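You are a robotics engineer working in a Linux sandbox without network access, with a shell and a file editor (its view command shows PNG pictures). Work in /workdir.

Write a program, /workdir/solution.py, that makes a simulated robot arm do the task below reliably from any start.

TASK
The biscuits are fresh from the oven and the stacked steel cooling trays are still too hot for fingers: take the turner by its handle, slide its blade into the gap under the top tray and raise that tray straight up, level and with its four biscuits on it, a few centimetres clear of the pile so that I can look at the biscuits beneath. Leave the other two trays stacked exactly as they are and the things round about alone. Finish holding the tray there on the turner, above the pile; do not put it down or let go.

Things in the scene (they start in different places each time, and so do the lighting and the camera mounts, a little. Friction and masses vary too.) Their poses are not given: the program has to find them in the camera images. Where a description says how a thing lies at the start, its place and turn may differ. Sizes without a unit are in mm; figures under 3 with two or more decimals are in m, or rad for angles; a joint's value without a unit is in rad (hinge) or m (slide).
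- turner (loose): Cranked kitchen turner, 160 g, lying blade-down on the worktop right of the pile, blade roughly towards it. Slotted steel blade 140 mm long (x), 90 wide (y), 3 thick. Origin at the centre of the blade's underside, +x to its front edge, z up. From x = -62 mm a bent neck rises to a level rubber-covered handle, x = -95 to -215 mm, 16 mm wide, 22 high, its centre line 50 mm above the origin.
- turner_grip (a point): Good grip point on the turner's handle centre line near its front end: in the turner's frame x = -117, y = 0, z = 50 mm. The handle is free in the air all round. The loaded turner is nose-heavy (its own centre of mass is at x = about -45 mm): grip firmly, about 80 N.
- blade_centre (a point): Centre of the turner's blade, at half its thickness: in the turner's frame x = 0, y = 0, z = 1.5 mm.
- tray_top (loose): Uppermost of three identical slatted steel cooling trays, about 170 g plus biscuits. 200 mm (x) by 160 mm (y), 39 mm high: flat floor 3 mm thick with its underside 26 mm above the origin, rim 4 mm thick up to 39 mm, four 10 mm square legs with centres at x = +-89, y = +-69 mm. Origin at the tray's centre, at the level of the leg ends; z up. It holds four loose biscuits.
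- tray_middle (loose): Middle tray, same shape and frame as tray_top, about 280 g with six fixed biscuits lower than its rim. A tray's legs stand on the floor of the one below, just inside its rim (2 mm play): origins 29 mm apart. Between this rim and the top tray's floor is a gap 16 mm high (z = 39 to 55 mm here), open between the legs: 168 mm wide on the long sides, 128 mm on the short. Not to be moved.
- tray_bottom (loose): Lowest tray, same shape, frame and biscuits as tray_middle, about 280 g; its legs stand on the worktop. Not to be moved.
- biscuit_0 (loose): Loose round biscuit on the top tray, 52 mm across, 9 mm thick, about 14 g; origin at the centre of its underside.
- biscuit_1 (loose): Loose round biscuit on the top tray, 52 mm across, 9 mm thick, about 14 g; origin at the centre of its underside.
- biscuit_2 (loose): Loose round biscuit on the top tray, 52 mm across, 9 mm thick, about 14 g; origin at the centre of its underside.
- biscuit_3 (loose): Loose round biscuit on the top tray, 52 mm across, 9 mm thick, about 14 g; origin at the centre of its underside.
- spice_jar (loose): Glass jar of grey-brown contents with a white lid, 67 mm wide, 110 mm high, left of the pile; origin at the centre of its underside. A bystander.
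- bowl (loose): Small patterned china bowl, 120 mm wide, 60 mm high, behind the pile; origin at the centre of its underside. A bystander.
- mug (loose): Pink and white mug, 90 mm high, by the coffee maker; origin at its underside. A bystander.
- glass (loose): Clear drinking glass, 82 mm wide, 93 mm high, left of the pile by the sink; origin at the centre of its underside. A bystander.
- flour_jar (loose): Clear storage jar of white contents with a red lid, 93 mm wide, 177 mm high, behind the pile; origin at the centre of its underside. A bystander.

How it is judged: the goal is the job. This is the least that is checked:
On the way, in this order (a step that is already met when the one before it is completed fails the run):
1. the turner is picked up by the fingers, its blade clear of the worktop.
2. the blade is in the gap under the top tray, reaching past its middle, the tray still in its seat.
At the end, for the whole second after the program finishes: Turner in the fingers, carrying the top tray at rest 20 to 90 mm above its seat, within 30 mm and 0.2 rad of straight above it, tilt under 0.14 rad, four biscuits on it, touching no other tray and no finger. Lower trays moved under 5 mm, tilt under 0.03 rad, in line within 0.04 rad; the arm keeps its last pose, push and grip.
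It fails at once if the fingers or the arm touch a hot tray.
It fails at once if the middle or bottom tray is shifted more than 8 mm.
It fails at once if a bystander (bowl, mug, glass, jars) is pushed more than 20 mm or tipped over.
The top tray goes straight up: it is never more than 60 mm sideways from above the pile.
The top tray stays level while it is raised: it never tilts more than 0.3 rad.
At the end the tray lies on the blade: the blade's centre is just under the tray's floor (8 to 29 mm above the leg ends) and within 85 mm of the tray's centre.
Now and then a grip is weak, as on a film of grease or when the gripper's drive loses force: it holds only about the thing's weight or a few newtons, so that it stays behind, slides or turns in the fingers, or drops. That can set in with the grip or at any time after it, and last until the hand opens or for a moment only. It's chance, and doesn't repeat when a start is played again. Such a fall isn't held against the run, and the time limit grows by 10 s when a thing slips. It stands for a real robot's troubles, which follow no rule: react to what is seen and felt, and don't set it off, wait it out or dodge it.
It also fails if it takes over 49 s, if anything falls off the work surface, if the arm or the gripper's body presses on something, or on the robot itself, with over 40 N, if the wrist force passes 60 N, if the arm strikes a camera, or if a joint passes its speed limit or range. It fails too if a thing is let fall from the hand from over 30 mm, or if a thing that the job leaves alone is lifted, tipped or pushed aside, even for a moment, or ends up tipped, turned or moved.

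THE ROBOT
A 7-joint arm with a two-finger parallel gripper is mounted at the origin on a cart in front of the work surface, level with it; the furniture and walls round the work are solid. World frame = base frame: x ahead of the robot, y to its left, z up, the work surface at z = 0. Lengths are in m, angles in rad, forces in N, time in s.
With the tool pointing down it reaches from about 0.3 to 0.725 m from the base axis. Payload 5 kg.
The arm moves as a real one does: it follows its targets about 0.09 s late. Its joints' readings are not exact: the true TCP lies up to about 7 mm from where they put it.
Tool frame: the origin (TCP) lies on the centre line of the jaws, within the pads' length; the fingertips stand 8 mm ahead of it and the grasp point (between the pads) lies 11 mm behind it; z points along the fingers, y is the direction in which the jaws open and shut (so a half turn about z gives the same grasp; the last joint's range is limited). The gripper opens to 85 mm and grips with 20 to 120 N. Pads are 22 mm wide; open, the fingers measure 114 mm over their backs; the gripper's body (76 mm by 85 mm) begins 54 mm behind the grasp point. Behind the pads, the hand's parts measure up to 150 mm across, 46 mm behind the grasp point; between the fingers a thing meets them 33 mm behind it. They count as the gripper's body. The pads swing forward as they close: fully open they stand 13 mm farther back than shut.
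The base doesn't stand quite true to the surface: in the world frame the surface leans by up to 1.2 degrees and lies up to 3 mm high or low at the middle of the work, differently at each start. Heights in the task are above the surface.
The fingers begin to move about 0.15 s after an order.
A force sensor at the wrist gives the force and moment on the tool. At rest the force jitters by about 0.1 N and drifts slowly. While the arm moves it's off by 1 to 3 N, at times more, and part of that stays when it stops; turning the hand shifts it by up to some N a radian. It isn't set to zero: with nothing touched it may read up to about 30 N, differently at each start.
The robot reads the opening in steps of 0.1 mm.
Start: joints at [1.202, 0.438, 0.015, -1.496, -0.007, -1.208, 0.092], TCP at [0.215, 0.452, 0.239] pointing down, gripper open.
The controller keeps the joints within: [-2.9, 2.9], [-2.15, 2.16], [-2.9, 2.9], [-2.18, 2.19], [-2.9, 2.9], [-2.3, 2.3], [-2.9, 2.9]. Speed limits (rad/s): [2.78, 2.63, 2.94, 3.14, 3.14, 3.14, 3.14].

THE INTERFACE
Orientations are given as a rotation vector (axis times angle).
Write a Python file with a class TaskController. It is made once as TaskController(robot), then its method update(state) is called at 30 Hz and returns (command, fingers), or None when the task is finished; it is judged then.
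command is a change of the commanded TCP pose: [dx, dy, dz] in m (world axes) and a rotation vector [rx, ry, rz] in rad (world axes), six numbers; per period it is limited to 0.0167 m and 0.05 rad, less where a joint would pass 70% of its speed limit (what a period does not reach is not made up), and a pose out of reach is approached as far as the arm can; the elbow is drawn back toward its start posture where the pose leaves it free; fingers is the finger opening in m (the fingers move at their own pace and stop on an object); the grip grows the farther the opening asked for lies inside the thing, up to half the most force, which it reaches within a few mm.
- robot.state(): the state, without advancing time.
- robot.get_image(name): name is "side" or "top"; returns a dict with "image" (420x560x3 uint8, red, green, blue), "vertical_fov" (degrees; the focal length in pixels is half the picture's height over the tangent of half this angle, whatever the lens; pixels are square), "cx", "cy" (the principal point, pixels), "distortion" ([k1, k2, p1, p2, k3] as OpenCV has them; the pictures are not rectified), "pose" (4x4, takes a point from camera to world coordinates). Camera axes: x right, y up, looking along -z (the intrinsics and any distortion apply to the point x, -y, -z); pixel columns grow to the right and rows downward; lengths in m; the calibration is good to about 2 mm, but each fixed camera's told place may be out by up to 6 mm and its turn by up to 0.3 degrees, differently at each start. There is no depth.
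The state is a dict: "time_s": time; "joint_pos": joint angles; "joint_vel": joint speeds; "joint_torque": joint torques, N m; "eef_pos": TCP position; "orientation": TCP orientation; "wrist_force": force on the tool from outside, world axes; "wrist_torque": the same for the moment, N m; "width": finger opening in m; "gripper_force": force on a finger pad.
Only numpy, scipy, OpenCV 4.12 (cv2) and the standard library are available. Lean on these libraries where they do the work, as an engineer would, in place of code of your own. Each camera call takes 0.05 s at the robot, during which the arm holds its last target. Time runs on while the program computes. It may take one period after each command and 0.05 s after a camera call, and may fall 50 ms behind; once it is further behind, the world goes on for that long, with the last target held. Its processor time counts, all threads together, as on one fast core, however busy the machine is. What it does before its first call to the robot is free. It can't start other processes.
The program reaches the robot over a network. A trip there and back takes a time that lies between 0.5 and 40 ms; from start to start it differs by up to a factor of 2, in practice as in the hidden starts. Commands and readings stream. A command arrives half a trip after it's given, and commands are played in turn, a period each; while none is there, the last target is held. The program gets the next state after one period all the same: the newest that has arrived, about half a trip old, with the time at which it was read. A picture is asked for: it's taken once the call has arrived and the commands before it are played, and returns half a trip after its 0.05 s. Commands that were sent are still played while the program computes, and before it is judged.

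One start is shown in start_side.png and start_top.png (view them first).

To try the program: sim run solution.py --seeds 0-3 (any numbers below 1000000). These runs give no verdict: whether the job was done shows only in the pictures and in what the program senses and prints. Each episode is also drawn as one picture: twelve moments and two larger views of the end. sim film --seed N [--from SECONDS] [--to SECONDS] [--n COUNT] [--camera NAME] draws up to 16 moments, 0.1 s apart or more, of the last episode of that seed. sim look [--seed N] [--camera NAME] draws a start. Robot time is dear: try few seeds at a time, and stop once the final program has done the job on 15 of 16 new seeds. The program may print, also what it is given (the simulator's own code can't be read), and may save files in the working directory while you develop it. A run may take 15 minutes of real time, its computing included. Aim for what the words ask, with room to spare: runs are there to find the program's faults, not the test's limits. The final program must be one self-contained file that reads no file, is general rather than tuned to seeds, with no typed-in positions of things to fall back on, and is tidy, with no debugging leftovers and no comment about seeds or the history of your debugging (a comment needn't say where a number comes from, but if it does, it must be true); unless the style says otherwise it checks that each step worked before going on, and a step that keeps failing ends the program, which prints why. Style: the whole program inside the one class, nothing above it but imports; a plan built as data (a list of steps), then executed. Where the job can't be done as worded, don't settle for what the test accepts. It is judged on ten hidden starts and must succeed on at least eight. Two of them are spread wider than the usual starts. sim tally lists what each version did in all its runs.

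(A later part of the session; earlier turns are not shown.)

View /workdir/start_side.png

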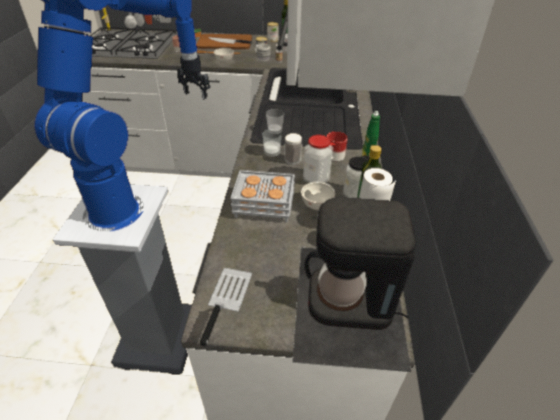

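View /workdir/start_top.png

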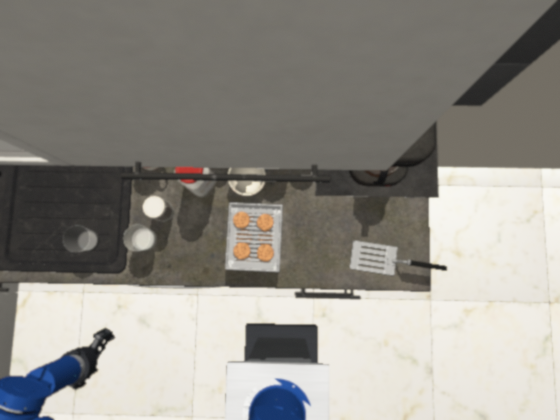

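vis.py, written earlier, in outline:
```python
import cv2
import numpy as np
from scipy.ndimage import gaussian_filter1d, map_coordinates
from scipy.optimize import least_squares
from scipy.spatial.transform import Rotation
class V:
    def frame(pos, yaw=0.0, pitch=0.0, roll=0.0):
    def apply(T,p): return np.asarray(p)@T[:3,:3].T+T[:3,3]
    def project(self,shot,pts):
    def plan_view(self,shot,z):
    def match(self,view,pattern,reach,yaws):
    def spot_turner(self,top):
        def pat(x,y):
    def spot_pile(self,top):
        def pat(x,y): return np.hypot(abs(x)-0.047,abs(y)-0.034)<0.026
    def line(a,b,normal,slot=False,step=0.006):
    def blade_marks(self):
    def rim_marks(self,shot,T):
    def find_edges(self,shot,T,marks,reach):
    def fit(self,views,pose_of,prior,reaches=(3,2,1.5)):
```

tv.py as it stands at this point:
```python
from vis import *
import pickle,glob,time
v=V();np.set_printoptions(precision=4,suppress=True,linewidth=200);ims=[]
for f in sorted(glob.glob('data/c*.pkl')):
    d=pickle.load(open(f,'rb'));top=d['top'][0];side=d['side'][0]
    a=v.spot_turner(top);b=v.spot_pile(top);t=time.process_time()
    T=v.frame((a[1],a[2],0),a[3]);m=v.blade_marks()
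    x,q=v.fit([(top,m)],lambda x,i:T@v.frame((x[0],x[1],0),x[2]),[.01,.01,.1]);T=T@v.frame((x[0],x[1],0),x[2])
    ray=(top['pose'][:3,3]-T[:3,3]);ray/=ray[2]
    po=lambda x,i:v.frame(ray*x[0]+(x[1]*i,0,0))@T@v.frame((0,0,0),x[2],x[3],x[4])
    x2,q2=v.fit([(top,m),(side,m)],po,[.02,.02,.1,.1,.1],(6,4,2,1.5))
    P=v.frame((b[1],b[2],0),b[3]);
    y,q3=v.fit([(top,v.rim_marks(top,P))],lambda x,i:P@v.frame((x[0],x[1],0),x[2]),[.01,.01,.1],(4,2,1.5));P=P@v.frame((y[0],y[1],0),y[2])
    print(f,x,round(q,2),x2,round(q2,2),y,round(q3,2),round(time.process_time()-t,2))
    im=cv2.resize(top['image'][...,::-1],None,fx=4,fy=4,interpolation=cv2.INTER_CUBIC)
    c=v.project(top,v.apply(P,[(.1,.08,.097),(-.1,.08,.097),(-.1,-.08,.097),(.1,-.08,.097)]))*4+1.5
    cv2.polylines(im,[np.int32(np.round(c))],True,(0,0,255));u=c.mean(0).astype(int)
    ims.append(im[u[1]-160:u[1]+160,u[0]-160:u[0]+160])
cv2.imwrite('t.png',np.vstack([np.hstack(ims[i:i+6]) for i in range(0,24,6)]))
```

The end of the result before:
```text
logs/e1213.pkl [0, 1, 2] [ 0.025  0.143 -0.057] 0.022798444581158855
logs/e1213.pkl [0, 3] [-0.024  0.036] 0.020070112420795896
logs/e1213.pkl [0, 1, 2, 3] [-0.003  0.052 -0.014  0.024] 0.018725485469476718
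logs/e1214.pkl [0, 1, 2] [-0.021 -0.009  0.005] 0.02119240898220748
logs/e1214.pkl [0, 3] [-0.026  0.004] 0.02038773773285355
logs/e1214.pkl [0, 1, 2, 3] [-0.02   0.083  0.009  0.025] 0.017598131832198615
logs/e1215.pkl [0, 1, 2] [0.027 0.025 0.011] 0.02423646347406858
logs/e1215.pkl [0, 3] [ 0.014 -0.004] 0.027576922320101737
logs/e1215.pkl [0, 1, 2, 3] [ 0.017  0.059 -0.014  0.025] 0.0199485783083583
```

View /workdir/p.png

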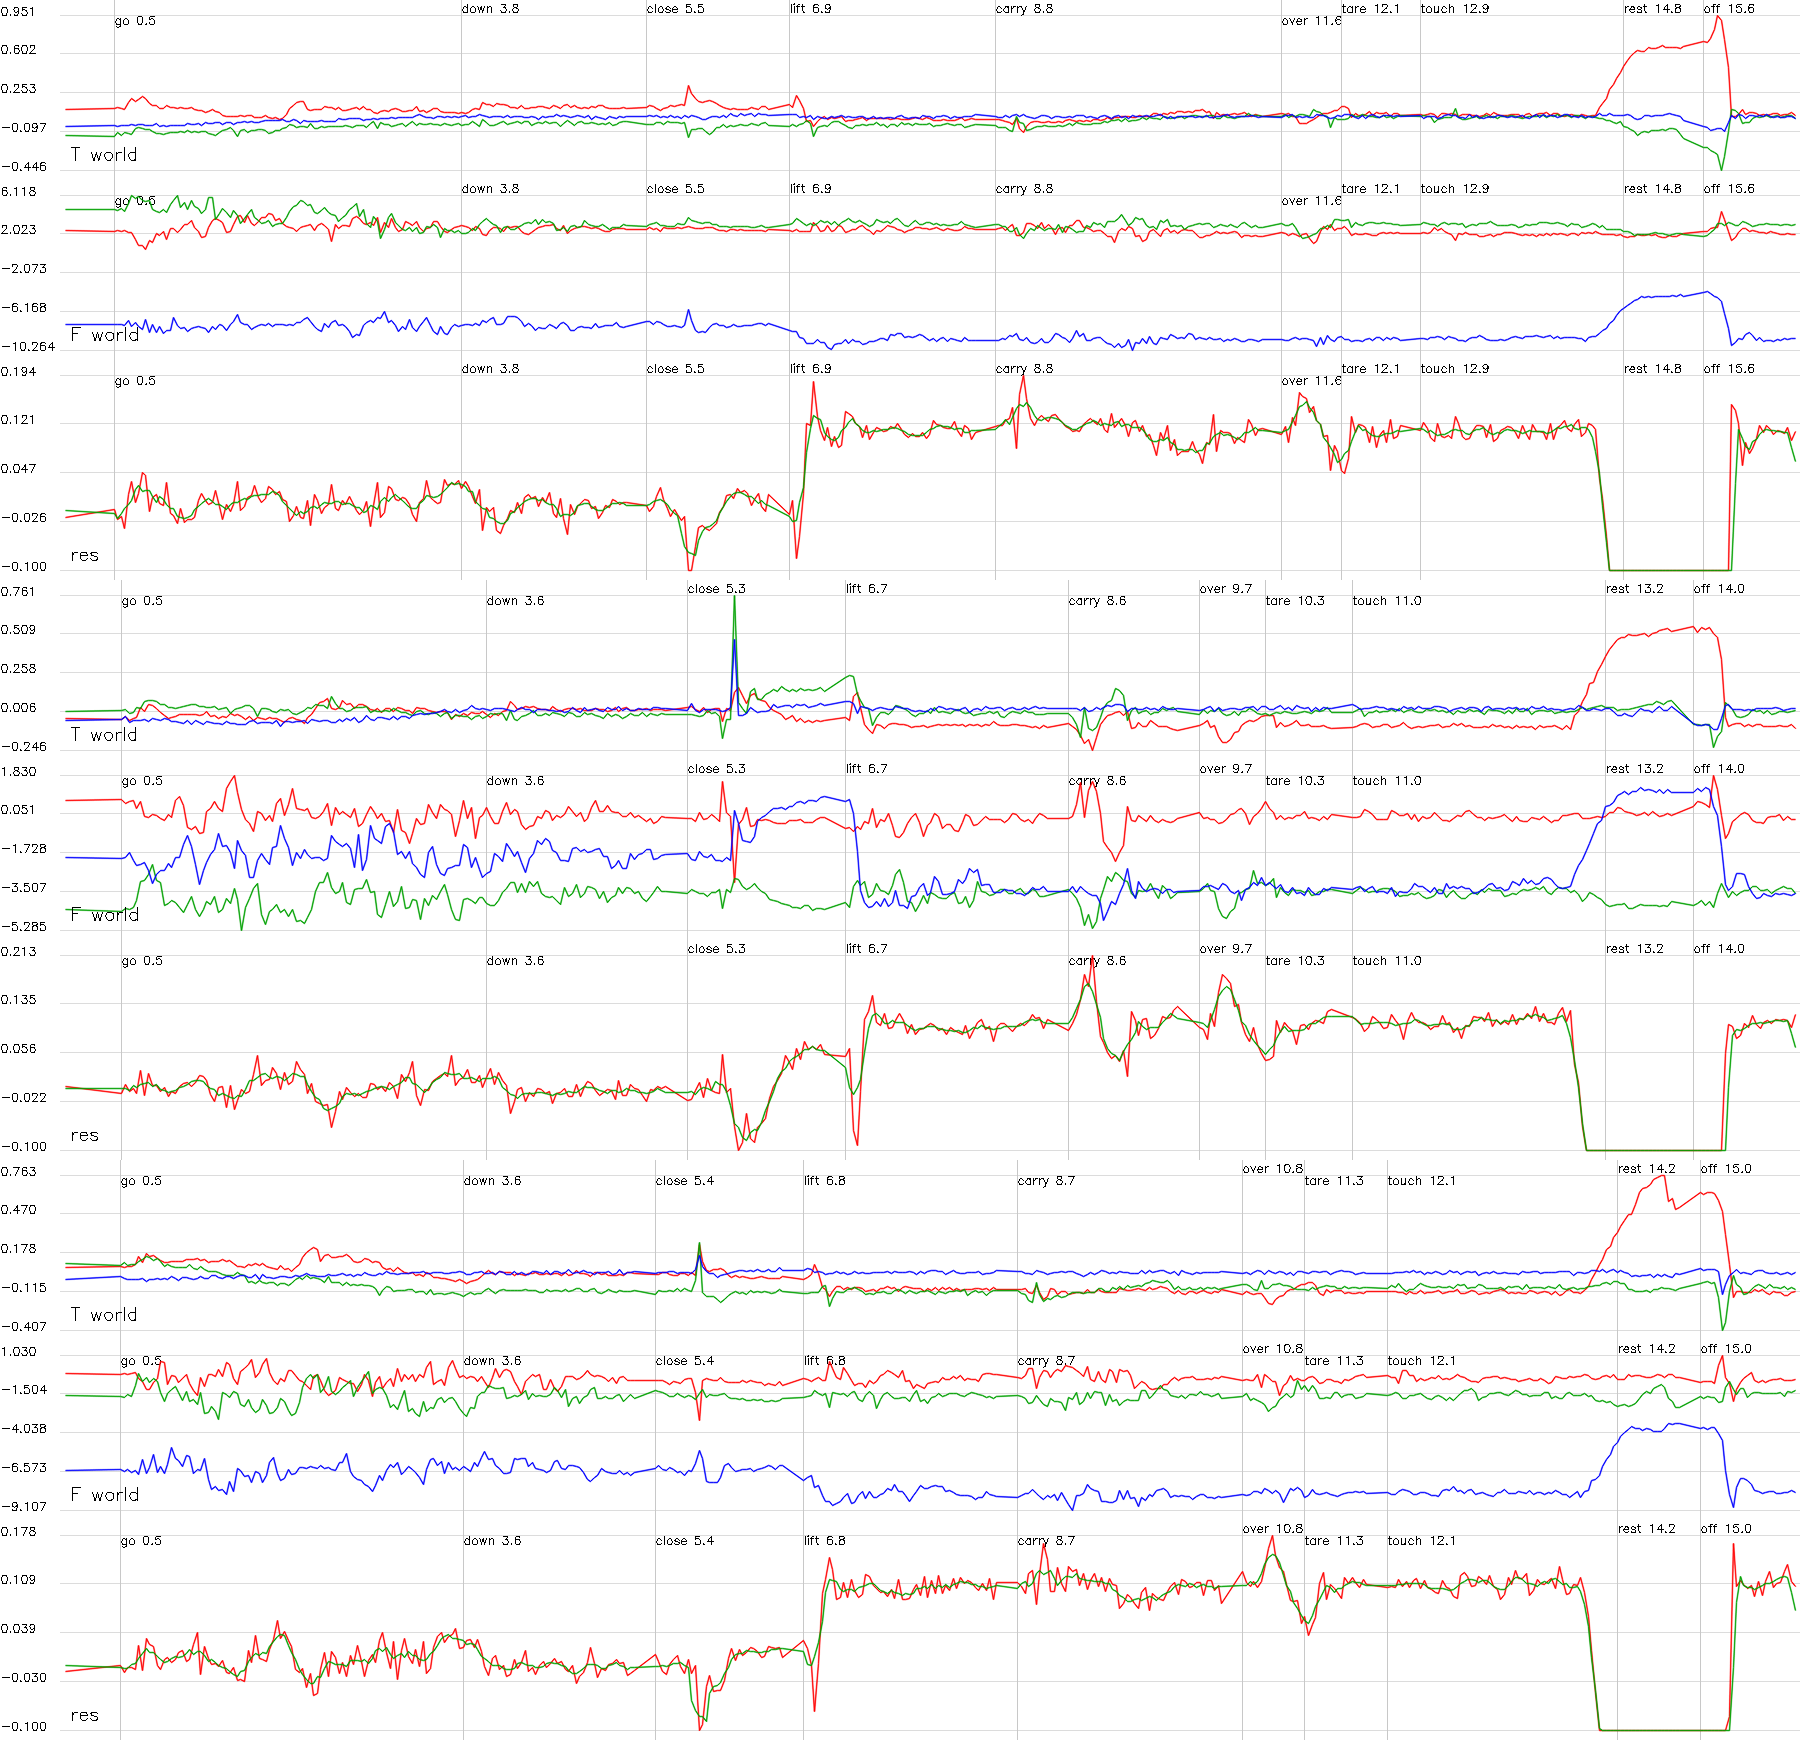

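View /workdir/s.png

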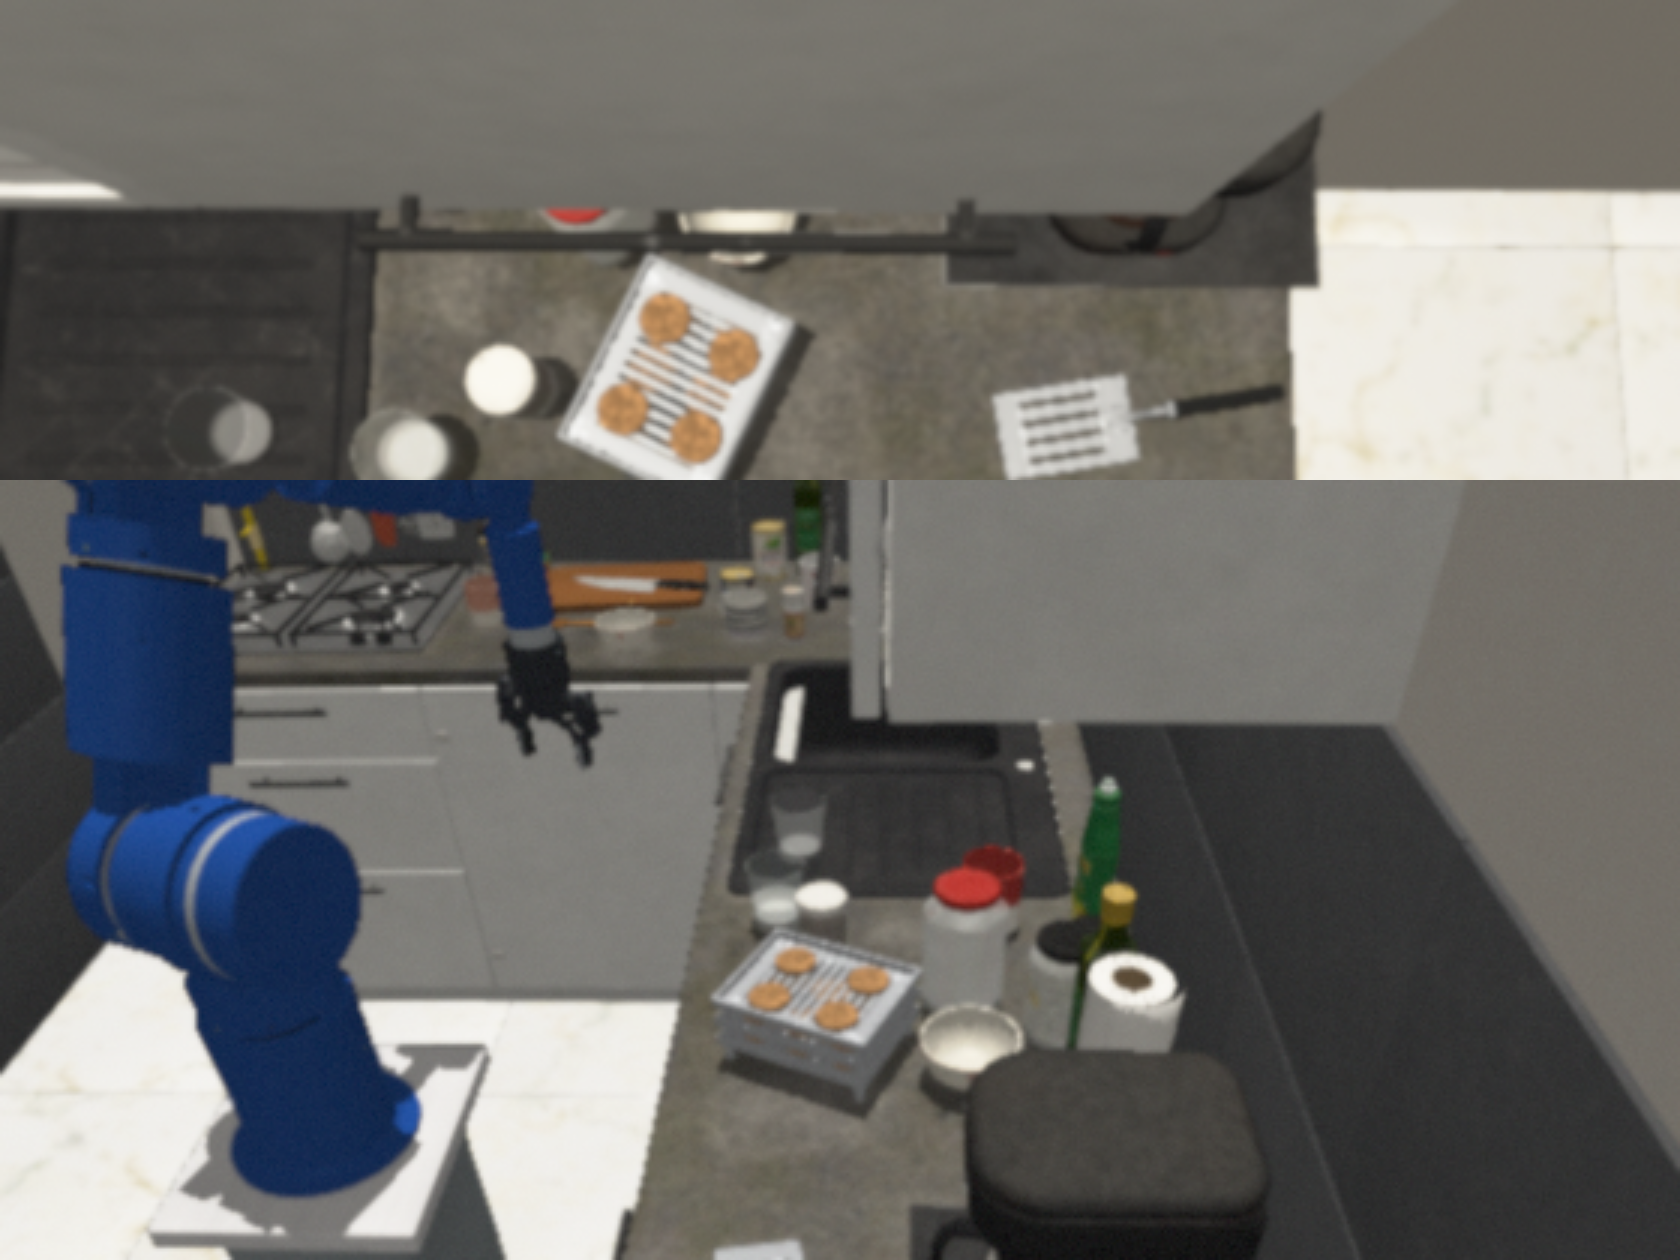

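```bash
cd /workdir; cat > tri.py <<'E'
from vis import *
import pickle,glob
v=V();d=pickle.load(open(glob.glob('data/c2_*')[0],'rb'));top,side=d['top'][0],d['side'][0]
def tri(a,b,t=top,s=side):
    r=least_squares(lambda p:np.r_[v.project(t,p)-a,v.project(s,p)-b],[.6,0,.4]);return r.x.round(3),r.fun.round(1)
print('cupboard',tri((1187/3,100+213/3),(853/3,(716-480)/3)))
def onz(sh,uv,z): return least_squares(lambda p:v.project(sh,np.r_[p,z])-uv,[.6,0]).x.round(3)
for z in(.55,.6,.65): print('rail',z,onz(top,(1012/3,100+248/3),z),onz(top,(360/3,100+245/3),z))
print('counter corner',onz(top,(1290/3,100+400/3),0),onz(top,(950/3,100+285/3),0))
S=pickle.load(open('logs/e1213.pkl','rb'))[1]
for k,a,b in((1,(180+(833-480)/1.6,140+110/1.6),(120+(705-480)/1.6,100+(440-304)/1.6)),):
    print('wrist',tri(a,b,S[k][1],S[k][2]),S[k][3][:3,3])
print('coffee top',[onz(side,(968/3,(1150-480)/3),z) for z in (.3,.35)])
print('carafe handle',[onz(side,(305,265),z) for z in (.1,.15)])
E
python3 tri.py
```

```text
cupboard (array([ 0.632, -0.215,  0.603]), array([ 0.1,  0.7,  0.8, -0.2]))
rail 0.55 [ 0.622 -0.116] [0.623 0.306]
rail 0.6 [ 0.613 -0.109] [0.614 0.287]
rail 0.65 [ 0.603 -0.103] [0.605 0.268]
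counter corner [ 0.562 -0.474] [ 0.684 -0.118]
wrist (array([ 0.583, -0.283,  0.379]), array([ 0.6,  4. ,  3.9, -0.6])) [ 0.55134318 -0.35101891  0.03520184]
coffee top [array([ 0.718, -0.329]), array([ 0.713, -0.38 ])]
carafe handle [array([ 0.681, -0.288]), array([ 0.679, -0.329])]
```

```bash
cd /workdir; cat > solution.py <<'E'
from collections import Counter, deque, namedtuple

import cv2
import numpy as np
from scipy.ndimage import gaussian_filter1d, map_coordinates, maximum_filter1d
from scipy.optimize import least_squares
from scipy.spatial.transform import Rotation


class TaskController:
    """Raises the top cooling tray on the blade of a turner.

    The top camera gives places and headings. Heights come from touch: the blade
    is lowered on to the top tray's rim, which lies a known distance above the gap.
    The moment about the jaws' axis tells of contact, load and slipping.

    The hand always points down, so a pose is (x, y, z, heading). The hand's pose
    is written as that of the turner it holds, or would hold.
    """

    Step = namedtuple("Step", "name action remedy resume")

    class Fault(Exception):
        """A step did not have its intended result."""

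    PERIOD = 1 / 30
    MAX_FAULTS = 3

    # Turner, in its own frame.
    TIP = 0.070
    BLADE_HALF_WIDTH = 0.045
    BLADE_THICKNESS = 0.003
    SLOTS_Y = (-0.0285, -0.0095, 0.0095, 0.0285)
    HANDLE_WIDTH = 0.016
    TCP_ON_TURNER = (-0.115, 0.0, 0.038)

    # Pile; heights are above the worktop.
    TRAY_HALF_LENGTH = 0.100
    TRAY_HALF_WIDTH = 0.080
    RIM_TOP = 0.097
    GAP_TOP = 0.084
    GAP_BOTTOM = 0.068

    # The path; a depth is how far the blade's tip is past the pile's near side.
    CARRY_HEIGHT = 0.120
    STANDOFF_DEPTH = -0.022
    TOUCH_DEPTH = 0.012
    FULL_DEPTH = 0.120
    RAISE = 0.048
    ASIDE = (0.30, -0.30, 0.130, np.pi / 2)
    OPEN = 0.060

    # Plan views of the worktop: x range, y range and cell size.
    AREA = (0.25, 0.80, -0.75, 0.50)
    CELL = 0.0025

    def __init__(self, robot):
        self.robot = robot
        self.state = robot.state()
        self.target = self.measured_pose()
        self.sent = (self.state["eef_pos"], Rotation.from_rotvec(self.state["orientation"]))
        self.fingers = self.OPEN
        self.wrenches = deque(maxlen=24)
        self.zero = np.zeros(6)
        self.pile = None           # heading points into the gap on a long side
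        self.home = None           # where the turner was picked up
        self.pile_shift = None     # from the pile as seen to the pile as the arm finds it
        self.turner_moment = None
        self.loaded_moment = None
        self.tip_seen = None
        self.program = self.execute(self.build_plan())

    # ---------------------------------------------------------------- plan

    def build_plan(self):
        start_over = [self.back_out, self.lay_down, self.stand_aside]
        grip_again = [self.lower_tray, self.regrip]
        return [
            self.Step("look", self.look, [self.stand_aside], "look"),
            self.Step("reach for the handle", self.reach, [self.stand_aside], "look"),
            self.Step("grip the handle", self.grip, [self.stand_aside], "look"),
            self.Step("pick up the turner", self.pick_up, start_over, "look"),
            self.Step("carry it to the pile", self.carry, start_over, "look"),
            self.Step("feel for the rim", self.feel_rim, start_over, "look"),
            self.Step("line up with the gap", self.line_up, start_over, "look"),
            self.Step("slide the blade in", self.slide_in, start_over, "look"),
            self.Step("take the weight", self.take_weight, grip_again, "take the weight"),
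            self.Step("raise the tray", self.raise_tray, grip_again, "take the weight"),
        ]

    def execute(self, plan):
        """Runs the steps in turn; after a fault, runs the step's remedy and resumes."""
        names = [step.name for step in plan]
        faults = Counter()
        index = 0
        while index < len(plan):
            step = plan[index]
            try:
                yield from step.action()
                index += 1
                continue
            except self.Fault as fault:
                print(f"{self.state['time_s']:.1f} s, {step.name}: {fault}")
            faults[step.name] += 1
            if faults[step.name] >= self.MAX_FAULTS:
                print(f"Giving up: '{step.name}' keeps failing.")
                return
            try:
                for action in step.remedy:
                    yield from action()
            except self.Fault as fault:
                print(f"Giving up: could not recover, {fault}.")
                return
            index = names.index(step.resume)
        print("Done: the top tray is held above the pile.")

    def update(self, state):
        self.state = state
        self.wrenches.append(np.r_[state["wrist_force"], state["wrist_torque"]])
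        try:
            next(self.program)
        except StopIteration:
            return None
        position = self.place(self.target, self.TCP_ON_TURNER)
        turn = Rotation.from_euler("ZX", [self.target[3] - np.pi, np.pi])
        command = np.r_[position - self.sent[0], (turn * self.sent[1].inv()).as_rotvec()]
        self.sent = (position, turn)
        return command, self.fingers

    # --------------------------------------------------------------- steps

    def look(self):
        shot = self.robot.get_image("top")
        self.pile = self.locate_pile(shot)
        self.home = self.locate_turner(shot)
        self.pile_shift = np.zeros(3)
        yield

    def reach(self):
        yield from self.move(self.offset(self.home, z=self.CARRY_HEIGHT), 0.40, accel=0.8)
        yield from self.move(self.offset(self.home, z=0.04), 0.20, accel=0.8)
        self.tare()
        yield from self.move(self.home, 0.08, watch=self.check_unobstructed)
        yield from self.settle()

    def grip(self):
        self.tare()
        while self.fingers > 0:
            self.fingers = max(self.fingers - 0.08 * self.PERIOD, 0)
            yield
        yield from self.wait(0.4)
        self.check_fingers()

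    def pick_up(self):
        yield from self.move(self.offset(self.home, z=0.010), 0.04, watch=self.check_fingers)
        yield from self.wait(0.4)
        self.turner_moment = self.moment(6)
        if self.turner_moment < 0.05:
            raise self.Fault("the blade stayed on the worktop")
        yield from self.carry_to(self.offset(self.home, z=self.CARRY_HEIGHT))
        yield from self.settle()
        seen = self.sight_blade(reach=5)
        if seen is not None:
            self.pile_shift[:2] = self.place(self.home, (0, -seen[1], 0))[:2] - self.home[:2]

    def carry(self):
        yield from self.carry_to(self.at_pile(self.STANDOFF_DEPTH, self.CARRY_HEIGHT))
        yield from self.settle()
        self.tip_seen = self.sight_blade(reach=4)
        if self.tip_seen is not None and self.tip_seen[0] < -0.007:
            raise self.Fault("the blade has dipped")

    def feel_rim(self):
        self.tare()
        yield from self.move(self.at_pile(self.TOUCH_DEPTH, self.CARRY_HEIGHT), 0.04,
                             accel=0.15, watch=self.check_way_clear)
        yield from self.wait(0.3)
        if self.moment(4) < -0.6 * self.turner_moment:
            raise self.Fault("the blade has dropped on to the tray")
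        self.tare()
        free_height = self.measured_pose()[2]
        while self.moment(1) > -0.18:
            self.check_fingers()
            height = self.measured_pose()[2]
            if self.moment(1) > -0.05:
                free_height = height
            if free_height - height > 0.003:
                raise self.Fault("the turner gives way in the fingers")
            if height < self.RIM_TOP - 0.025:
                raise self.Fault("the blade did not meet the rim")
            self.target[2] -= 0.011 * self.PERIOD
            yield
        self.pile_shift[2] = free_height - self.RIM_TOP
        yield from self.move(self.at_pile(self.TOUCH_DEPTH, self.RIM_TOP + 0.005), 0.04)
        yield from self.wait(0.3)
        if self.moment(4) < -0.6 * self.turner_moment:
            raise self.Fault("the blade stayed on the rim")

    def line_up(self):
        mid_gap = (self.GAP_BOTTOM + self.GAP_TOP - self.BLADE_THICKNESS) / 2
        yield from self.carry_to(self.at_pile(self.STANDOFF_DEPTH, self.RIM_TOP + 0.005), 0.15)
        yield from self.carry_to(self.at_pile(self.STANDOFF_DEPTH, mid_gap))
        yield from self.settle()
        seen = self.sight_blade(reach=4)
        if seen is not None and self.tip_seen is not None and seen[0] < self.tip_seen[0] - 0.003:
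            raise self.Fault("the blade has dipped")

    def slide_in(self):
        """Advances slowly past the mouth of the gap, and gives way up or down if the blade rubs."""
        self.tare()
        depth, speed, give = self.STANDOFF_DEPTH, 0.0, 0.0
        start = self.target.copy()
        while depth < self.FULL_DEPTH:
            self.check_way_clear()
            rubbing = abs(self.moment(3)) > 0.065
            if rubbing:
                give -= np.sign(self.moment(3)) * 0.008 * self.PERIOD
            if abs(give) > 0.005:
                raise self.Fault("the blade does not run free in the gap")
            limit = 0.005 if rubbing else 0.02 if depth < 0.010 else 0.05
            speed = min(limit, speed + 0.15 * self.PERIOD, np.sqrt(0.3 * (self.FULL_DEPTH - depth)))
            depth += speed * self.PERIOD
            self.target = self.offset(start, x=depth - self.STANDOFF_DEPTH, z=give)
            yield
        yield from self.settle()
        self.zero[3:] -= self.turner_moment * self.axes()[1]

    def take_weight(self):
        lifted = self.GAP_TOP - self.BLADE_THICKNESS + 0.008
        yield from self.move(self.at_pile(self.FULL_DEPTH, lifted), 0.02, watch=self.check_fingers)
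        yield from self.wait(0.3)
        self.loaded_moment = self.moment(4)
        if self.loaded_moment < self.turner_moment + 0.18:
            raise self.Fault("the tray's weight is not on the blade")

    def raise_tray(self):
        raised = self.GAP_TOP - self.BLADE_THICKNESS + self.RAISE
        yield from self.move(self.at_pile(self.FULL_DEPTH, raised), 0.04, accel=0.15,
                             watch=self.check_load)
        yield from self.wait(0.5, watch=self.check_load)

    # ------------------------------------------------------------ remedies

    def back_out(self):
        """Draws the blade straight back if it is in or over the pile."""
        depth = (self.target[:3] - self.at_pile(0, 0)[:3]) @ self.axes()[0]
        if abs(self.target[3] - self.pile[3]) < 1e-3 and depth > self.STANDOFF_DEPTH:
            yield from self.move(self.offset(self.target, x=self.STANDOFF_DEPTH - depth), 0.08)

    def lay_down(self):
        """Puts the turner back, drawing it backwards so that a hanging blade levels out."""
        if self.state["width"] < self.HANDLE_WIDTH / 2:
            return
        if self.target[2] > 0.06:
            yield from self.move(np.r_[self.target[:2], self.CARRY_HEIGHT, self.target[3]], 0.15)
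            yield from self.move(self.offset(self.home, x=0.035, z=self.CARRY_HEIGHT), 0.20)
            yield from self.move(self.offset(self.home, x=-0.015, z=0.06), 0.12)
        self.tare()
        yield from self.move(np.r_[self.target[:2], 0, self.target[3]], 0.05,
                             watch=lambda: self.force(2)[2] > 15)
        yield from self.wait(0.2)

    def stand_aside(self):
        """Opens the hand and takes the arm out of the top camera's view."""
        self.fingers = self.OPEN
        yield from self.wait(0.5)
        yield from self.move(np.r_[self.target[:2], self.ASIDE[2], self.target[3]], 0.25, accel=0.8)
        yield from self.move(np.array(self.ASIDE), 0.40, accel=0.8)
        yield from self.wait(0.2)

    def lower_tray(self):
        """Lowers the hand until the tray is back on the pile and the blade lies in the gap."""
        if self.state["width"] < self.HANDLE_WIDTH / 2:
            self.fingers = self.OPEN
            yield from self.wait(0.5)
        yield from self.move(self.at_pile(self.FULL_DEPTH, self.GAP_BOTTOM), 0.04,
                             watch=lambda: self.force(2)[2] > 15)
        yield from self.wait(0.2)

    def regrip(self):
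        self.fingers = 0.035
        yield from self.wait(0.7)
        yield from self.move(self.at_pile(self.FULL_DEPTH, self.GAP_BOTTOM), 0.04)
        yield from self.grip()

    # -------------------------------------------------------------- motion

    def move(self, goal, speed, accel=0.3, watch=None):
        """Goes straight to the goal on a trapezoid speed profile; stops if watch() is true."""
        start, change = self.target.copy(), goal - self.target
        length = max(np.linalg.norm(change[:3]), 0.3 * abs(change[3]))
        done = pace = 0.0
        while done < length and not (watch and watch()):
            pace = min(speed, pace + accel * self.PERIOD, np.sqrt(2 * accel * (length - done)))
            done = min(done + pace * self.PERIOD, length)
            self.target = start + change * done / length
            yield

    def carry_to(self, goal, accel=0.3):
        """Moves with the turner; if its moment suddenly eases, looks before going on."""
        while True:
            yield from self.move(goal, 0.17, accel, watch=self.moment_eased)
            if np.allclose(self.target, goal):
                return
            yield from self.wait(0.5)
            seen = self.sight_blade(reach=4)
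            if seen is None or seen[0] < -0.007:
                raise self.Fault("the turner has swung down in the fingers")
            self.wrenches.clear()
            yield

    def wait(self, seconds, watch=None):
        for _ in range(round(seconds / self.PERIOD)):
            if watch:
                watch()
            yield

    def settle(self):
        """Waits for the arm to come to rest, and checks that it has arrived."""
        yield from self.wait(0.35)
        actual = self.measured_pose()
        if np.linalg.norm(actual[:3] - self.target[:3]) > 0.008:
            self.target = actual
            self.sent = (self.state["eef_pos"], Rotation.from_rotvec(self.state["orientation"]))
            raise self.Fault("the arm did not reach its target")

    # ---------------------------------------------------------------- feel

    def tare(self):
        self.zero = np.mean(list(self.wrenches)[-5:], axis=0)

    def wrench(self, samples):
        return np.mean(list(self.wrenches)[-samples:], axis=0) - self.zero

    def force(self, samples):
        """Force on the hand along the turner's axes."""
        return self.axes() @ self.wrench(samples)[:3]

    def moment(self, samples):
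        """Moment about the jaws' axis, positive when the blade is pressed down."""
        return self.axes()[1] @ self.wrench(samples)[3:]

    def moment_eased(self):
        self.check_fingers()
        if len(self.wrenches) < 10:
            return False
        moments = np.array(self.wrenches)[:, 3:] @ self.axes()[1]
        return np.median(moments[:-4]) - np.median(moments[-4:]) > 0.6 * self.turner_moment

    def check_fingers(self):
        if abs(self.state["width"] - self.HANDLE_WIDTH) > 0.005:
            raise self.Fault("the handle is not square between the fingers")
        if self.state["gripper_force"] < 25:
            raise self.Fault("the grip is weak")

    def check_unobstructed(self):
        if self.force(2)[2] > 8:
            raise self.Fault("the fingers met something on the way down")

    def check_way_clear(self):
        self.check_fingers()
        if self.force(3)[0] < -2.2:
            raise self.Fault("the blade ran into something")

    def check_load(self):
        self.check_fingers()
        if self.moment(2) < 0.55 * self.loaded_moment:
            raise self.Fault("the turner gave way under the tray")

    # ------------------------------------------------------------ geometry

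    @staticmethod
    def place(pose, points):
        """World coordinates of points given in the frame of a pose."""
        return Rotation.from_euler("z", pose[3]).apply(points) + pose[:3]

    def offset(self, pose, x=0.0, y=0.0, z=0.0, turn=0.0):
        return np.r_[self.place(pose, (x, y, z)), pose[3] + turn]

    def axes(self):
        """The turner's axes in the world, as rows."""
        return Rotation.from_euler("z", self.target[3]).as_matrix().T

    def measured_pose(self):
        tool_x = Rotation.from_rotvec(self.state["orientation"]).apply((1, 0, 0))
        heading = np.arctan2(tool_x[1], tool_x[0]) + np.pi
        return self.offset(np.r_[self.state["eef_pos"], heading], *np.negative(self.TCP_ON_TURNER))

    def at_pile(self, depth, height):
        """The turner's pose with its tip at this depth and its underside at this height."""
        pose = self.offset(self.pile, x=depth - self.TRAY_HALF_WIDTH - self.TIP, z=height)
        return pose + np.r_[self.pile_shift, 0]

    # -------------------------------------------------------------- vision

    def locate_pile(self, shot):
        """Finds the four biscuits, then fits the rim's outline round them."""
        red, green, blue = cv2.split(self.plan_view(shot, self.RIM_TOP))
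        baked = (red - blue > 0.27 * (red + blue + 10)) & (green > 0.45 * red) & (green < 0.93 * red)

        def biscuits(x, y):
            return np.hypot(abs(x) - 0.034, abs(y) - 0.047) < 0.026

        score, pose = self.match(baked + green / 1e5, biscuits, 0.09)
        if score < 0.5:
            raise self.Fault("the biscuits are not to be seen")
        # Sides that face the camera merge with the trays below, so they are left out.
        eye = Rotation.from_euler("z", -pose[3]).apply(shot["pose"][:3, 3] - pose[:3])
        a, b = self.TRAY_HALF_WIDTH, self.TRAY_HALF_LENGTH
        marks = []
        for s in (-1, 1):
            if s * eye[0] < a + 0.03:
                marks.append(self.marks((s * a, 0.01 - b), (s * a, b - 0.01), (s, 0), self.RIM_TOP))
            if s * eye[1] < b + 0.03:
                marks.append(self.marks((0.01 - a, s * b), (a - 0.01, s * b), (0, s), self.RIM_TOP))
        shift, agree = self.fit(shot, pose, np.vstack(marks), reach=4)
        if agree.mean() < 0.35:
            raise self.Fault("the tray's outline is not to be seen")
        return self.offset(pose, x=shift[0], y=shift[1], turn=shift[2])

    def locate_turner(self, shot):
        """Finds the slotted blade on the worktop, then fits its edges."""
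        def blade(x, y):
            slot = (abs(x - 0.004) < 0.040) & (abs(y[..., None] - self.SLOTS_Y).min(-1) < 0.003)
            return (abs(x) < self.TIP) & (abs(y) < self.BLADE_HALF_WIDTH) & ~slot

        brightness = np.log(self.plan_view(shot, self.BLADE_THICKNESS).mean(2) + 10)
        score, pose = self.match(brightness, blade, 0.08)
        shift, agree = self.fit(shot, pose, self.blade_marks(), reach=3)
        if score < 0.6 or agree.mean() < 0.5:
            raise self.Fault("the turner is not to be seen lying flat on the worktop")
        return self.offset(pose, x=shift[0], y=shift[1], turn=shift[2])

    def sight_blade(self, reach):
        """How far the held blade is seen ahead and to the left of its due place; None if unseen."""
        pose = self.measured_pose()
        pose[:3] -= self.pile_shift
        marks = self.blade_marks()
        marks = marks[marks[:, 0] > 0]
        shift, agree = self.fit(self.robot.get_image("top"), pose, marks, reach, turn=0.005)
        front = marks[:, 3] > 0
        return shift[:2] if agree[front].sum() >= 12 and agree[~front].sum() >= 6 else None

    def blade_marks(self):
        a, b, z = self.TIP, self.BLADE_HALF_WIDTH, self.BLADE_THICKNESS
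        marks = [self.marks((a, 0.006 - b), (a, b - 0.006), (1, 0), z)]
        marks += [self.marks((-0.028, y), (0.036, y), (0, 1), z, slot=True) for y in self.SLOTS_Y]
        for s in (-1, 1):
            marks.append(self.marks((0.006 - a, s * b), (a - 0.006, s * b), (0, s), z))
            marks.append(self.marks((-a, s * 0.02), (-a, s * (b - 0.006)), (-1, 0), z))
        return np.vstack(marks)

    @staticmethod
    def marks(start, end, outward, z, slot=False):
        """Rows of (point, outward normal, is a slot) along a bright thing's edge or a dark slot."""
        count = int(np.linalg.norm(np.subtract(end, start)) / 0.003) + 1
        return np.linspace((*start, z, *outward, 0, slot), (*end, z, *outward, 0, slot), count)

    def fit(self, shot, pose, marks, reach, turn=0.1):
        """The (x, y, turn) shift that lays the marks on the picture, and which marks agree."""
        grey = shot["image"].astype(np.float32).mean(2)
        spread = np.array([0.01, 0.01, turn])

        def pixels(shift, points):
            return self.project(shot, self.place(self.offset(pose, *shift[:2], turn=shift[2]), points))

        shift = np.zeros(3)
        for span in (reach, 2, 1.5):
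            centres = pixels(shift, marks[:, :3])
            normals = pixels(shift, marks[:, :3] + 1e-3 * marks[:, 3:6]) - centres
            normals /= np.linalg.norm(normals, axis=1, keepdims=True)
            along, found = self.find_edges(grey, centres, normals, marks[:, 6] > 0, span)
            edges = centres + along[:, None] * normals

            def misfit(trial):
                return found * ((pixels(trial, marks[:, :3]) - edges) * normals).sum(1)

            shift = least_squares(lambda trial: np.r_[misfit(trial), 0.3 * trial / spread], shift,
                                  loss="cauchy", f_scale=0.4, x_scale=spread, max_nfev=20).x
        return shift, found & (abs(misfit(shift)) < 0.7)

    @staticmethod
    def find_edges(grey, centres, normals, slots, span):
        """Pixels along each normal to the outermost strong edge or slot, and if there is one."""
        steps = np.arange(-span - 3, span + 3.01, 0.1)
        spots = centres[:, None] + steps[:, None] * normals[:, None]
        profile = map_coordinates(grey, [spots[..., 1], spots[..., 0]], order=1, mode="nearest")
        response = np.where(slots[:, None], 150 * gaussian_filter1d(profile, 7, order=2),
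                            -10 * gaussian_filter1d(profile, 6, order=1))
        peaks = (response == maximum_filter1d(response, 5)) & (abs(steps) < span)
        peaks &= response > 0.06 * profile.max(1, keepdims=True)
        peaks &= response > 0.5 * (response * peaks).max(1, keepdims=True)
        return np.where(peaks, steps, -span).max(1), peaks.any(1)

    def match(self, view, pattern, radius):
        """The best score and pose of a pattern in a plan view, heading to the robot's left."""
        n = int(radius / self.CELL)
        x, y = np.mgrid[-n:n + 1, -n:n + 1] * self.CELL
        view = cv2.copyMakeBorder(view.astype(np.float32), n, n, n, n, cv2.BORDER_REPLICATE)
        results = []
        for heading in np.arange(0, np.pi, 0.08):
            c, s = np.cos(heading), np.sin(heading)
            template = cv2.GaussianBlur(np.float32(pattern(c * x + s * y, c * y - s * x)), (0, 0), 1)
            _, score, _, (column, row) = cv2.minMaxLoc(
                cv2.matchTemplate(view, template, cv2.TM_CCOEFF_NORMED))
            results.append((score, self.AREA[0] + row * self.CELL,
                            self.AREA[2] + column * self.CELL, 0, heading))
        score, *pose = max(results)
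        return score, np.array(pose)

    def plan_view(self, shot, height):
        """The picture resampled on a level grid at this height: rows along x, columns along y."""
        x, y = np.mgrid[self.AREA[0]:self.AREA[1]:self.CELL, self.AREA[2]:self.AREA[3]:self.CELL]
        pixels = self.project(shot, np.dstack([x, y, np.full_like(x, height)]))
        return np.float32(cv2.remap(shot["image"], np.float32(pixels), None, cv2.INTER_LINEAR))

    @staticmethod
    def project(shot, points):
        """Pixel coordinates of world points."""
        local = (points - shot["pose"][:3, 3]) @ shot["pose"][:3, :3] * (1, -1, -1)
        focal = shot["image"].shape[0] / 2 / np.tan(np.radians(shot["vertical_fov"]) / 2)
        camera = np.array([[focal, 0, shot["cx"]], [0, focal, shot["cy"]], [0, 0, 1]])
        pixels, _ = cv2.projectPoints(local.reshape(-1, 3), np.zeros(3), np.zeros(3), camera,
                                      np.asarray(shot["distortion"], float))
        return pixels.reshape(*points.shape[:-1], 2)
E
cat > wrap.py <<'E'

import pickle,os,time
Base=TaskController
class TaskController(Base):
    SLIP=None
    def __init__(s,robot):
        s.log=[];s.shots=[];s.tag='';s.t0=0;s.inj=0
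        np.set_printoptions(precision=4,suppress=True)
        class R:
            state=robot.state
            def get_image(_,n):
                im=robot.get_image(n);s.shots.append((s.tag,im,robot.get_image('side') if s.tag=='look' else im,s.measured_pose()));return im
        s.real=robot
        super().__init__(R())
    def build_plan(s):
        def w(f):
            def g():
                s.tag=f.__name__;s.t0=s.state['time_s'];yield from f()
                if s.tag=='look':print('pile',s.pile,'home',s.home)
                if s.tag=='feel_rim':print('shift',s.pile_shift,'tm %.3f'%s.turner_moment)
                if s.tag=='slide_in':print('give %.4f'%(s.target[2]-s.at_pile(0,.0745)[2]))
                if s.tag=='take_weight':print('load %.3f'%s.loaded_moment)
            return g
        return [p._replace(action=w(p.action),remedy=[w(r) for r in p.remedy]) for p in super().build_plan()]
    def sight_blade(s,reach):
        r=super().sight_blade(reach);print(' sight',s.tag,r);return r
    def update(s,st):
        T=np.eye(4);T[:3,3]=s.sent[0]
        s.log.append(dict(st,tag=s.tag,cmd=T))
        out=super().update(st)
        if out is None:
            s.shots.append(('end',s.real.get_image('top'),s.real.get_image('side'),s.measured_pose()))
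            n='logs/r%d_%d.pkl'%(time.time()%1e5,os.getpid());pickle.dump((s.log,s.shots,s.pile,s.pile_shift),open(n,'wb'));print(n)
        return out
E
cat > tv.py <<'E'
from solution import *
import pickle,glob,time
v=TaskController.__new__(TaskController);np.set_printoptions(precision=4,suppress=True,linewidth=200);ims=[]
for f in sorted(glob.glob('data/c*.pkl')):
    d=pickle.load(open(f,'rb'));top=d['top'][0];t=time.process_time()
    P=v.locate_pile(top);T=v.locate_turner(top)
    print(f,P,T,round(time.process_time()-t,2))
    im=cv2.resize(top['image'][...,::-1],None,fx=4,fy=4,interpolation=cv2.INTER_CUBIC)
    c=v.project(top,v.place(P,[(.08,.1,.097),(-.08,.1,.097),(-.08,-.1,.097),(.08,-.1,.097)]))*4+1.5
    cv2.polylines(im,[np.int32(np.round(c))],True,(0,0,255));u=c.mean(0).astype(int)
    ims.append(im[u[1]-160:u[1]+160,u[0]-160:u[0]+160])
cv2.imwrite('t.png',np.vstack([np.hstack(ims[i:i+6]) for i in range(0,24,6)]))
E
python3 tv.py
```

View /workdir/t.png

```text
data/c0_869.pkl [0.5093 0.109  0.     1.4565] [ 0.5194 -0.096   0.      1.5214] 0.47
data/c10_994.pkl [0.4957 0.0621 0.     1.4396] [ 0.5003 -0.3118  0.      1.6432] 0.44
data/c11_993.pkl [0.5289 0.1872 0.     1.7465] [ 0.523  -0.1926  0.      1.6612] 0.42
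data/c12_1025.pkl [0.5077 0.2665 0.     1.2929] [ 0.5373 -0.1105  0.      1.3022] 0.41
data/c13_1031.pkl [0.4956 0.1093 0.     1.6852] [ 0.517  -0.2443  0.      1.517 ] 0.42
data/c14_1028.pkl [0.5635 0.1686 0.     1.0451] [ 0.4724 -0.1634  0.      1.2058] 0.42
data/c15_1034.pkl [0.5234 0.1918 0.     1.4962] [ 0.5646 -0.2019  0.      1.8417] 0.41
data/c16_1060.pkl [0.5711 0.1686 0.     1.4985] [ 0.506  -0.231   0.      1.5117] 0.43
data/c17_1063.pkl [0.5536 0.1846 0.     1.2628] [ 0.5615 -0.1009  0.      1.9663] 0.4
data/c18_1076.pkl [0.5539 0.1011 0.     0.856 ] [ 0.5189 -0.2501  0.      1.2796] 0.39
data/c19_1057.pkl [0.5658 0.0307 0.     1.0748] [ 0.5581 -0.2592  0.      1.4948] 0.45
data/c1_872.pkl [0.5027 0.1026 0.     1.381 ] [ 0.5881 -0.1728  0.      1.6074] 0.44
data/c20_1089.pkl [0.5459 0.1679 0.     1.3767] [ 0.5058 -0.1679  0.      1.4012] 0.42
data/c21_1092.pkl [0.5059 0.2459 0.     1.521 ] [ 0.5239 -0.242   0.      1.5948] 0.41
data/c22_1103.pkl [0.6064 0.1513 0.     1.0486] [ 0.4918 -0.2956  0.      1.5413] 0.41
data/c23_1100.pkl [0.54   0.1109 0.     1.559 ] [ 0.5887 -0.1007  0.      1.779 ] 0.41
data/c2_868.pkl [0.5777 0.1629 0.     1.1275] [ 0.534  -0.2366  0.      1.7319] 0.45
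data/c3_870.pkl [0.4966 0.0555 0.     1.487 ] [ 0.4689 -0.3079  0.      1.4013] 0.41
data/c4_911.pkl [0.5058 0.2563 0.     1.5337] [ 0.5479 -0.2739  0.      0.9897] 0.43
data/c5_914.pkl [0.5259 0.167  0.     1.5689] [ 0.5791 -0.2375  0.      1.2697] 0.41
data/c6_908.pkl [0.5649 0.1766 0.     1.6547] [ 0.5816 -0.1924  0.      1.8889] 0.44
data/c7_917.pkl [0.5144 0.1566 0.     1.5577] [ 0.548  -0.3139  0.      1.6229] 0.42
data/c8_995.pkl [ 0.5174 -0.0064  0.      1.3023] [ 0.5018 -0.2824  0.      1.699 ] 0.41
data/c9_992.pkl [0.576  0.1226 0.     1.0119] [ 0.4931 -0.2325  0.      1.1876] 0.42
```

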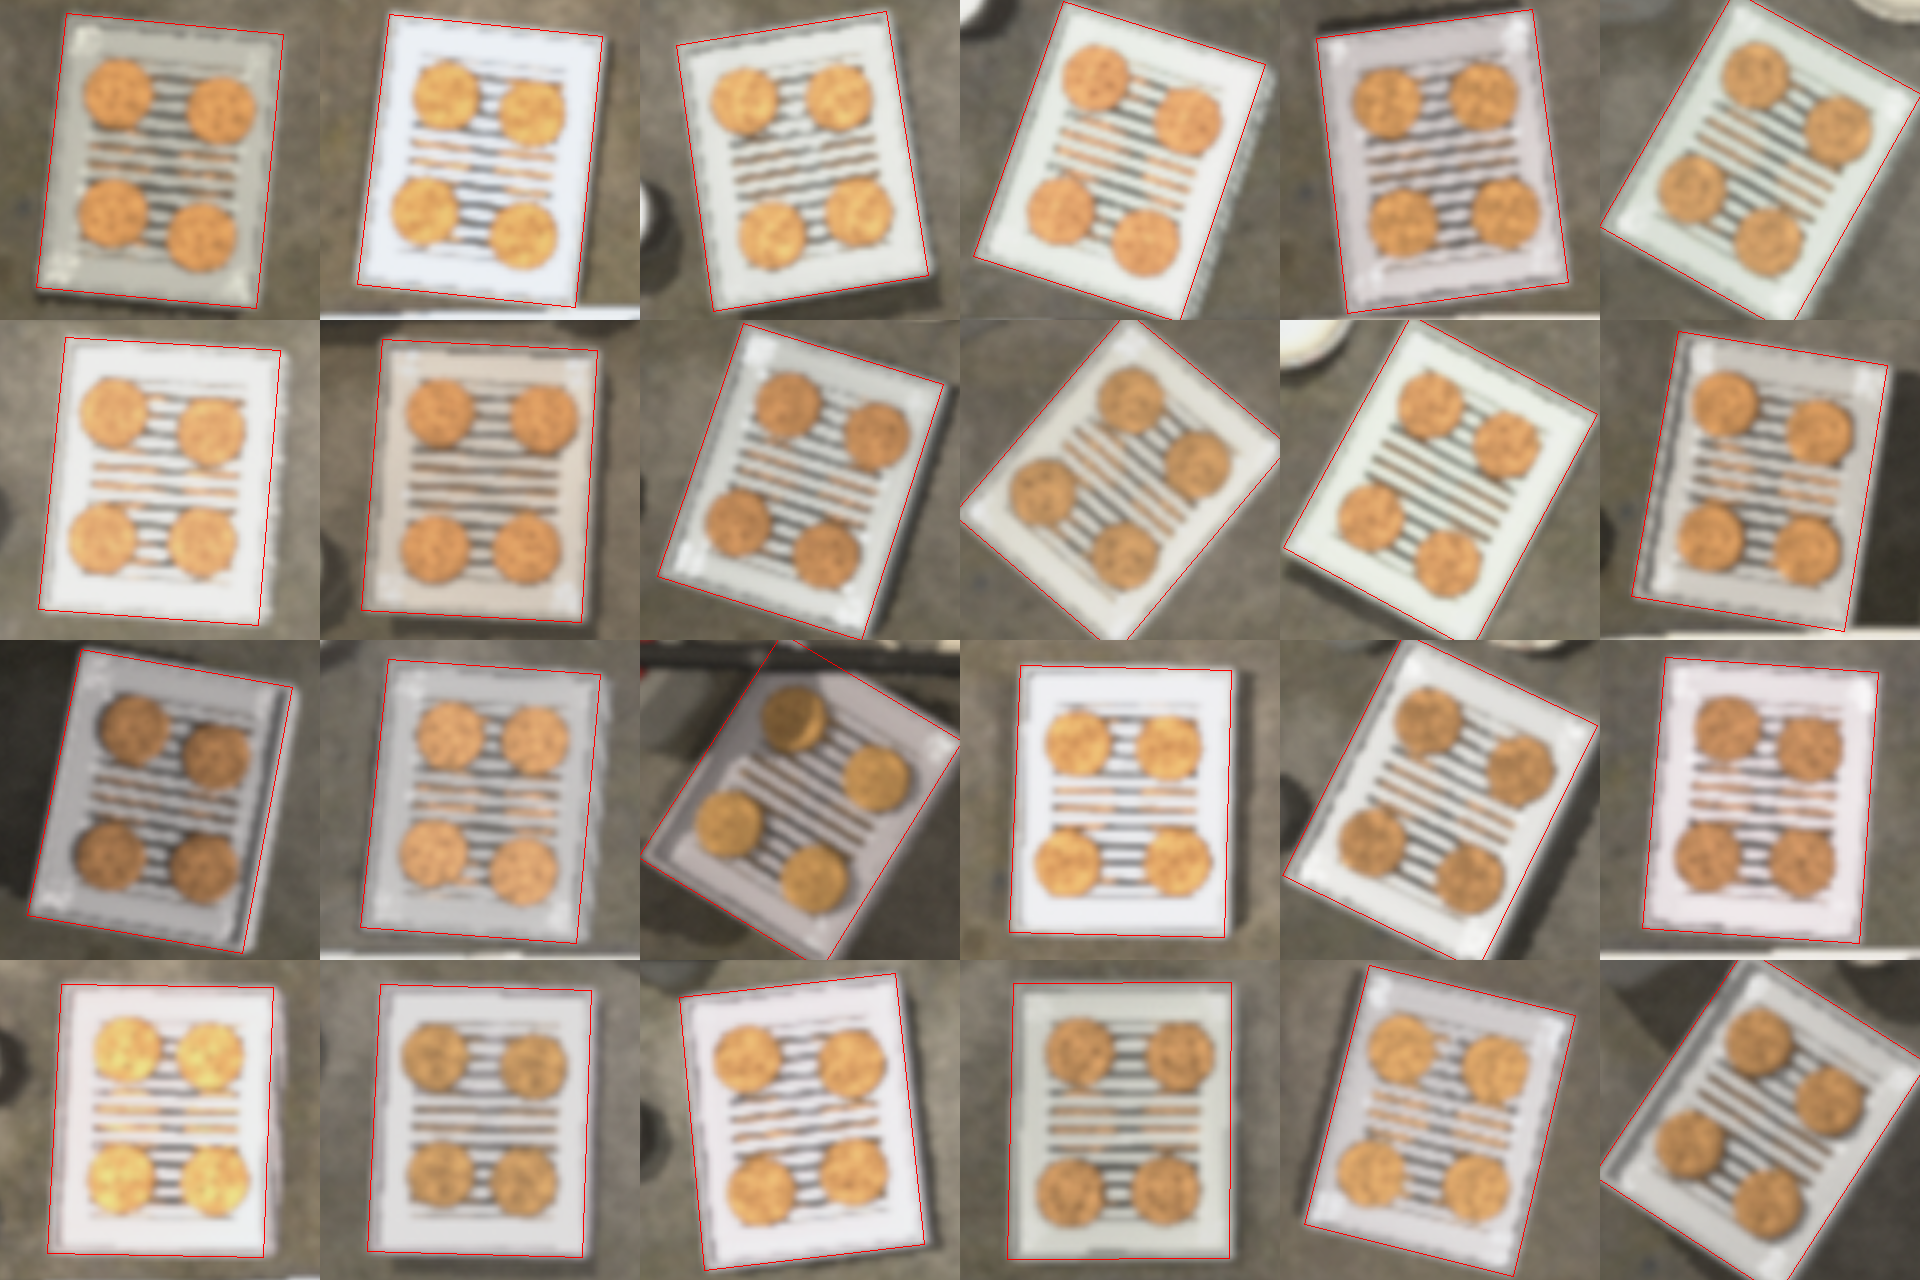

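```bash
cd /workdir; python3 - <<'E'
s=open('solution.py').read()
s=s.replace("""            along, found = self.find_edges(grey, centres, normals, marks[:, 6] > 0, span)
""","""            along, found = self.find_edges(grey, centres, normals, slots, span)
            found &= ~slots | (span <= 2)  # a wide search could take one slot for the next
""").replace("""        spread = np.array([0.01, 0.01, turn])
""","""        spread = np.array([0.01, 0.01, turn])
        slots = marks[:, 6] > 0
""")
open('solution.py','w').write(s)
E
cat solution.py wrap.py > dev.py; sim run dev.py --seeds 0-3
```

```text
seed 0: stopped at 0.00 s: the program stopped with an error, or used up its computing time (0.0 s)
  peaks (forces smoothed over 0.04 s; joint_speed as a share of its limit): {'wrist_N': 0.0, 'joint_speed': 0.0}
  printed:
    Traceback (most recent call last):
      File "/workdir/dev.py", line 541, in __init__
        super().__init__(R())
        ~~~~~~~~~~~~~~~~^^^^^
      File "/workdir/dev.py", line 59, in __init__
        self.state = robot.state()
                     ~~~~~~~~~~~^^
    TypeError: make.<locals>.<lambda>() takes 0 positional arguments but 1 was given
seed 1: stopped at 0.00 s: the program stopped with an error, or used up its computing time (0.0 s)
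  peaks (forces smoothed over 0.04 s; joint_speed as a share of its limit): {'wrist_N': 0.0, 'joint_speed': 0.0}
  printed:
    Traceback (most recent call last):
      File "/workdir/dev.py", line 541, in __init__
        super().__init__(R())
        ~~~~~~~~~~~~~~~~^^^^^
      File "/workdir/dev.py", line 59, in __init__
        self.state = robot.state()
                     ~~~~~~~~~~~^^
    TypeError: make.<locals>.<lambda>() takes 0 positional arguments but 1 was given
seed 2: stopped at 0.00 s: the program stopped with an error, or used up its computing time (0.0 s)
  peaks (forces smoothed over 0.04 s; joint_speed as a share of its limit): {'wrist_N': 0.0, 'joint_speed': 0.0}
  printed:
    Traceback (most recent call last):
      File "/workdir/dev.py", line 541, in __init__
        super().__init__(R())
        ~~~~~~~~~~~~~~~~^^^^^
      File "/workdir/dev.py", line 59, in __init__
        self.state = robot.state()
                     ~~~~~~~~~~~^^
    TypeError: make.<locals>.<lambda>() takes 0 positional arguments but 1 was given
seed 3: stopped at 0.00 s: the program stopped with an error, or used up its computing time (0.0 s)
  peaks (forces smoothed over 0.04 s; joint_speed as a share of its limit): {'wrist_N': 0.0, 'joint_speed': 0.0}
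  printed:
    Traceback (most recent call last):
      File "/workdir/dev.py", line 541, in __init__
        super().__init__(R())
        ~~~~~~~~~~~~~~~~^^^^^
      File "/workdir/dev.py", line 59, in __init__
        self.state = robot.state()
                     ~~~~~~~~~~~^^
    TypeError: make.<locals>.<lambda>() takes 0 positional arguments but 1 was given
4 run
```

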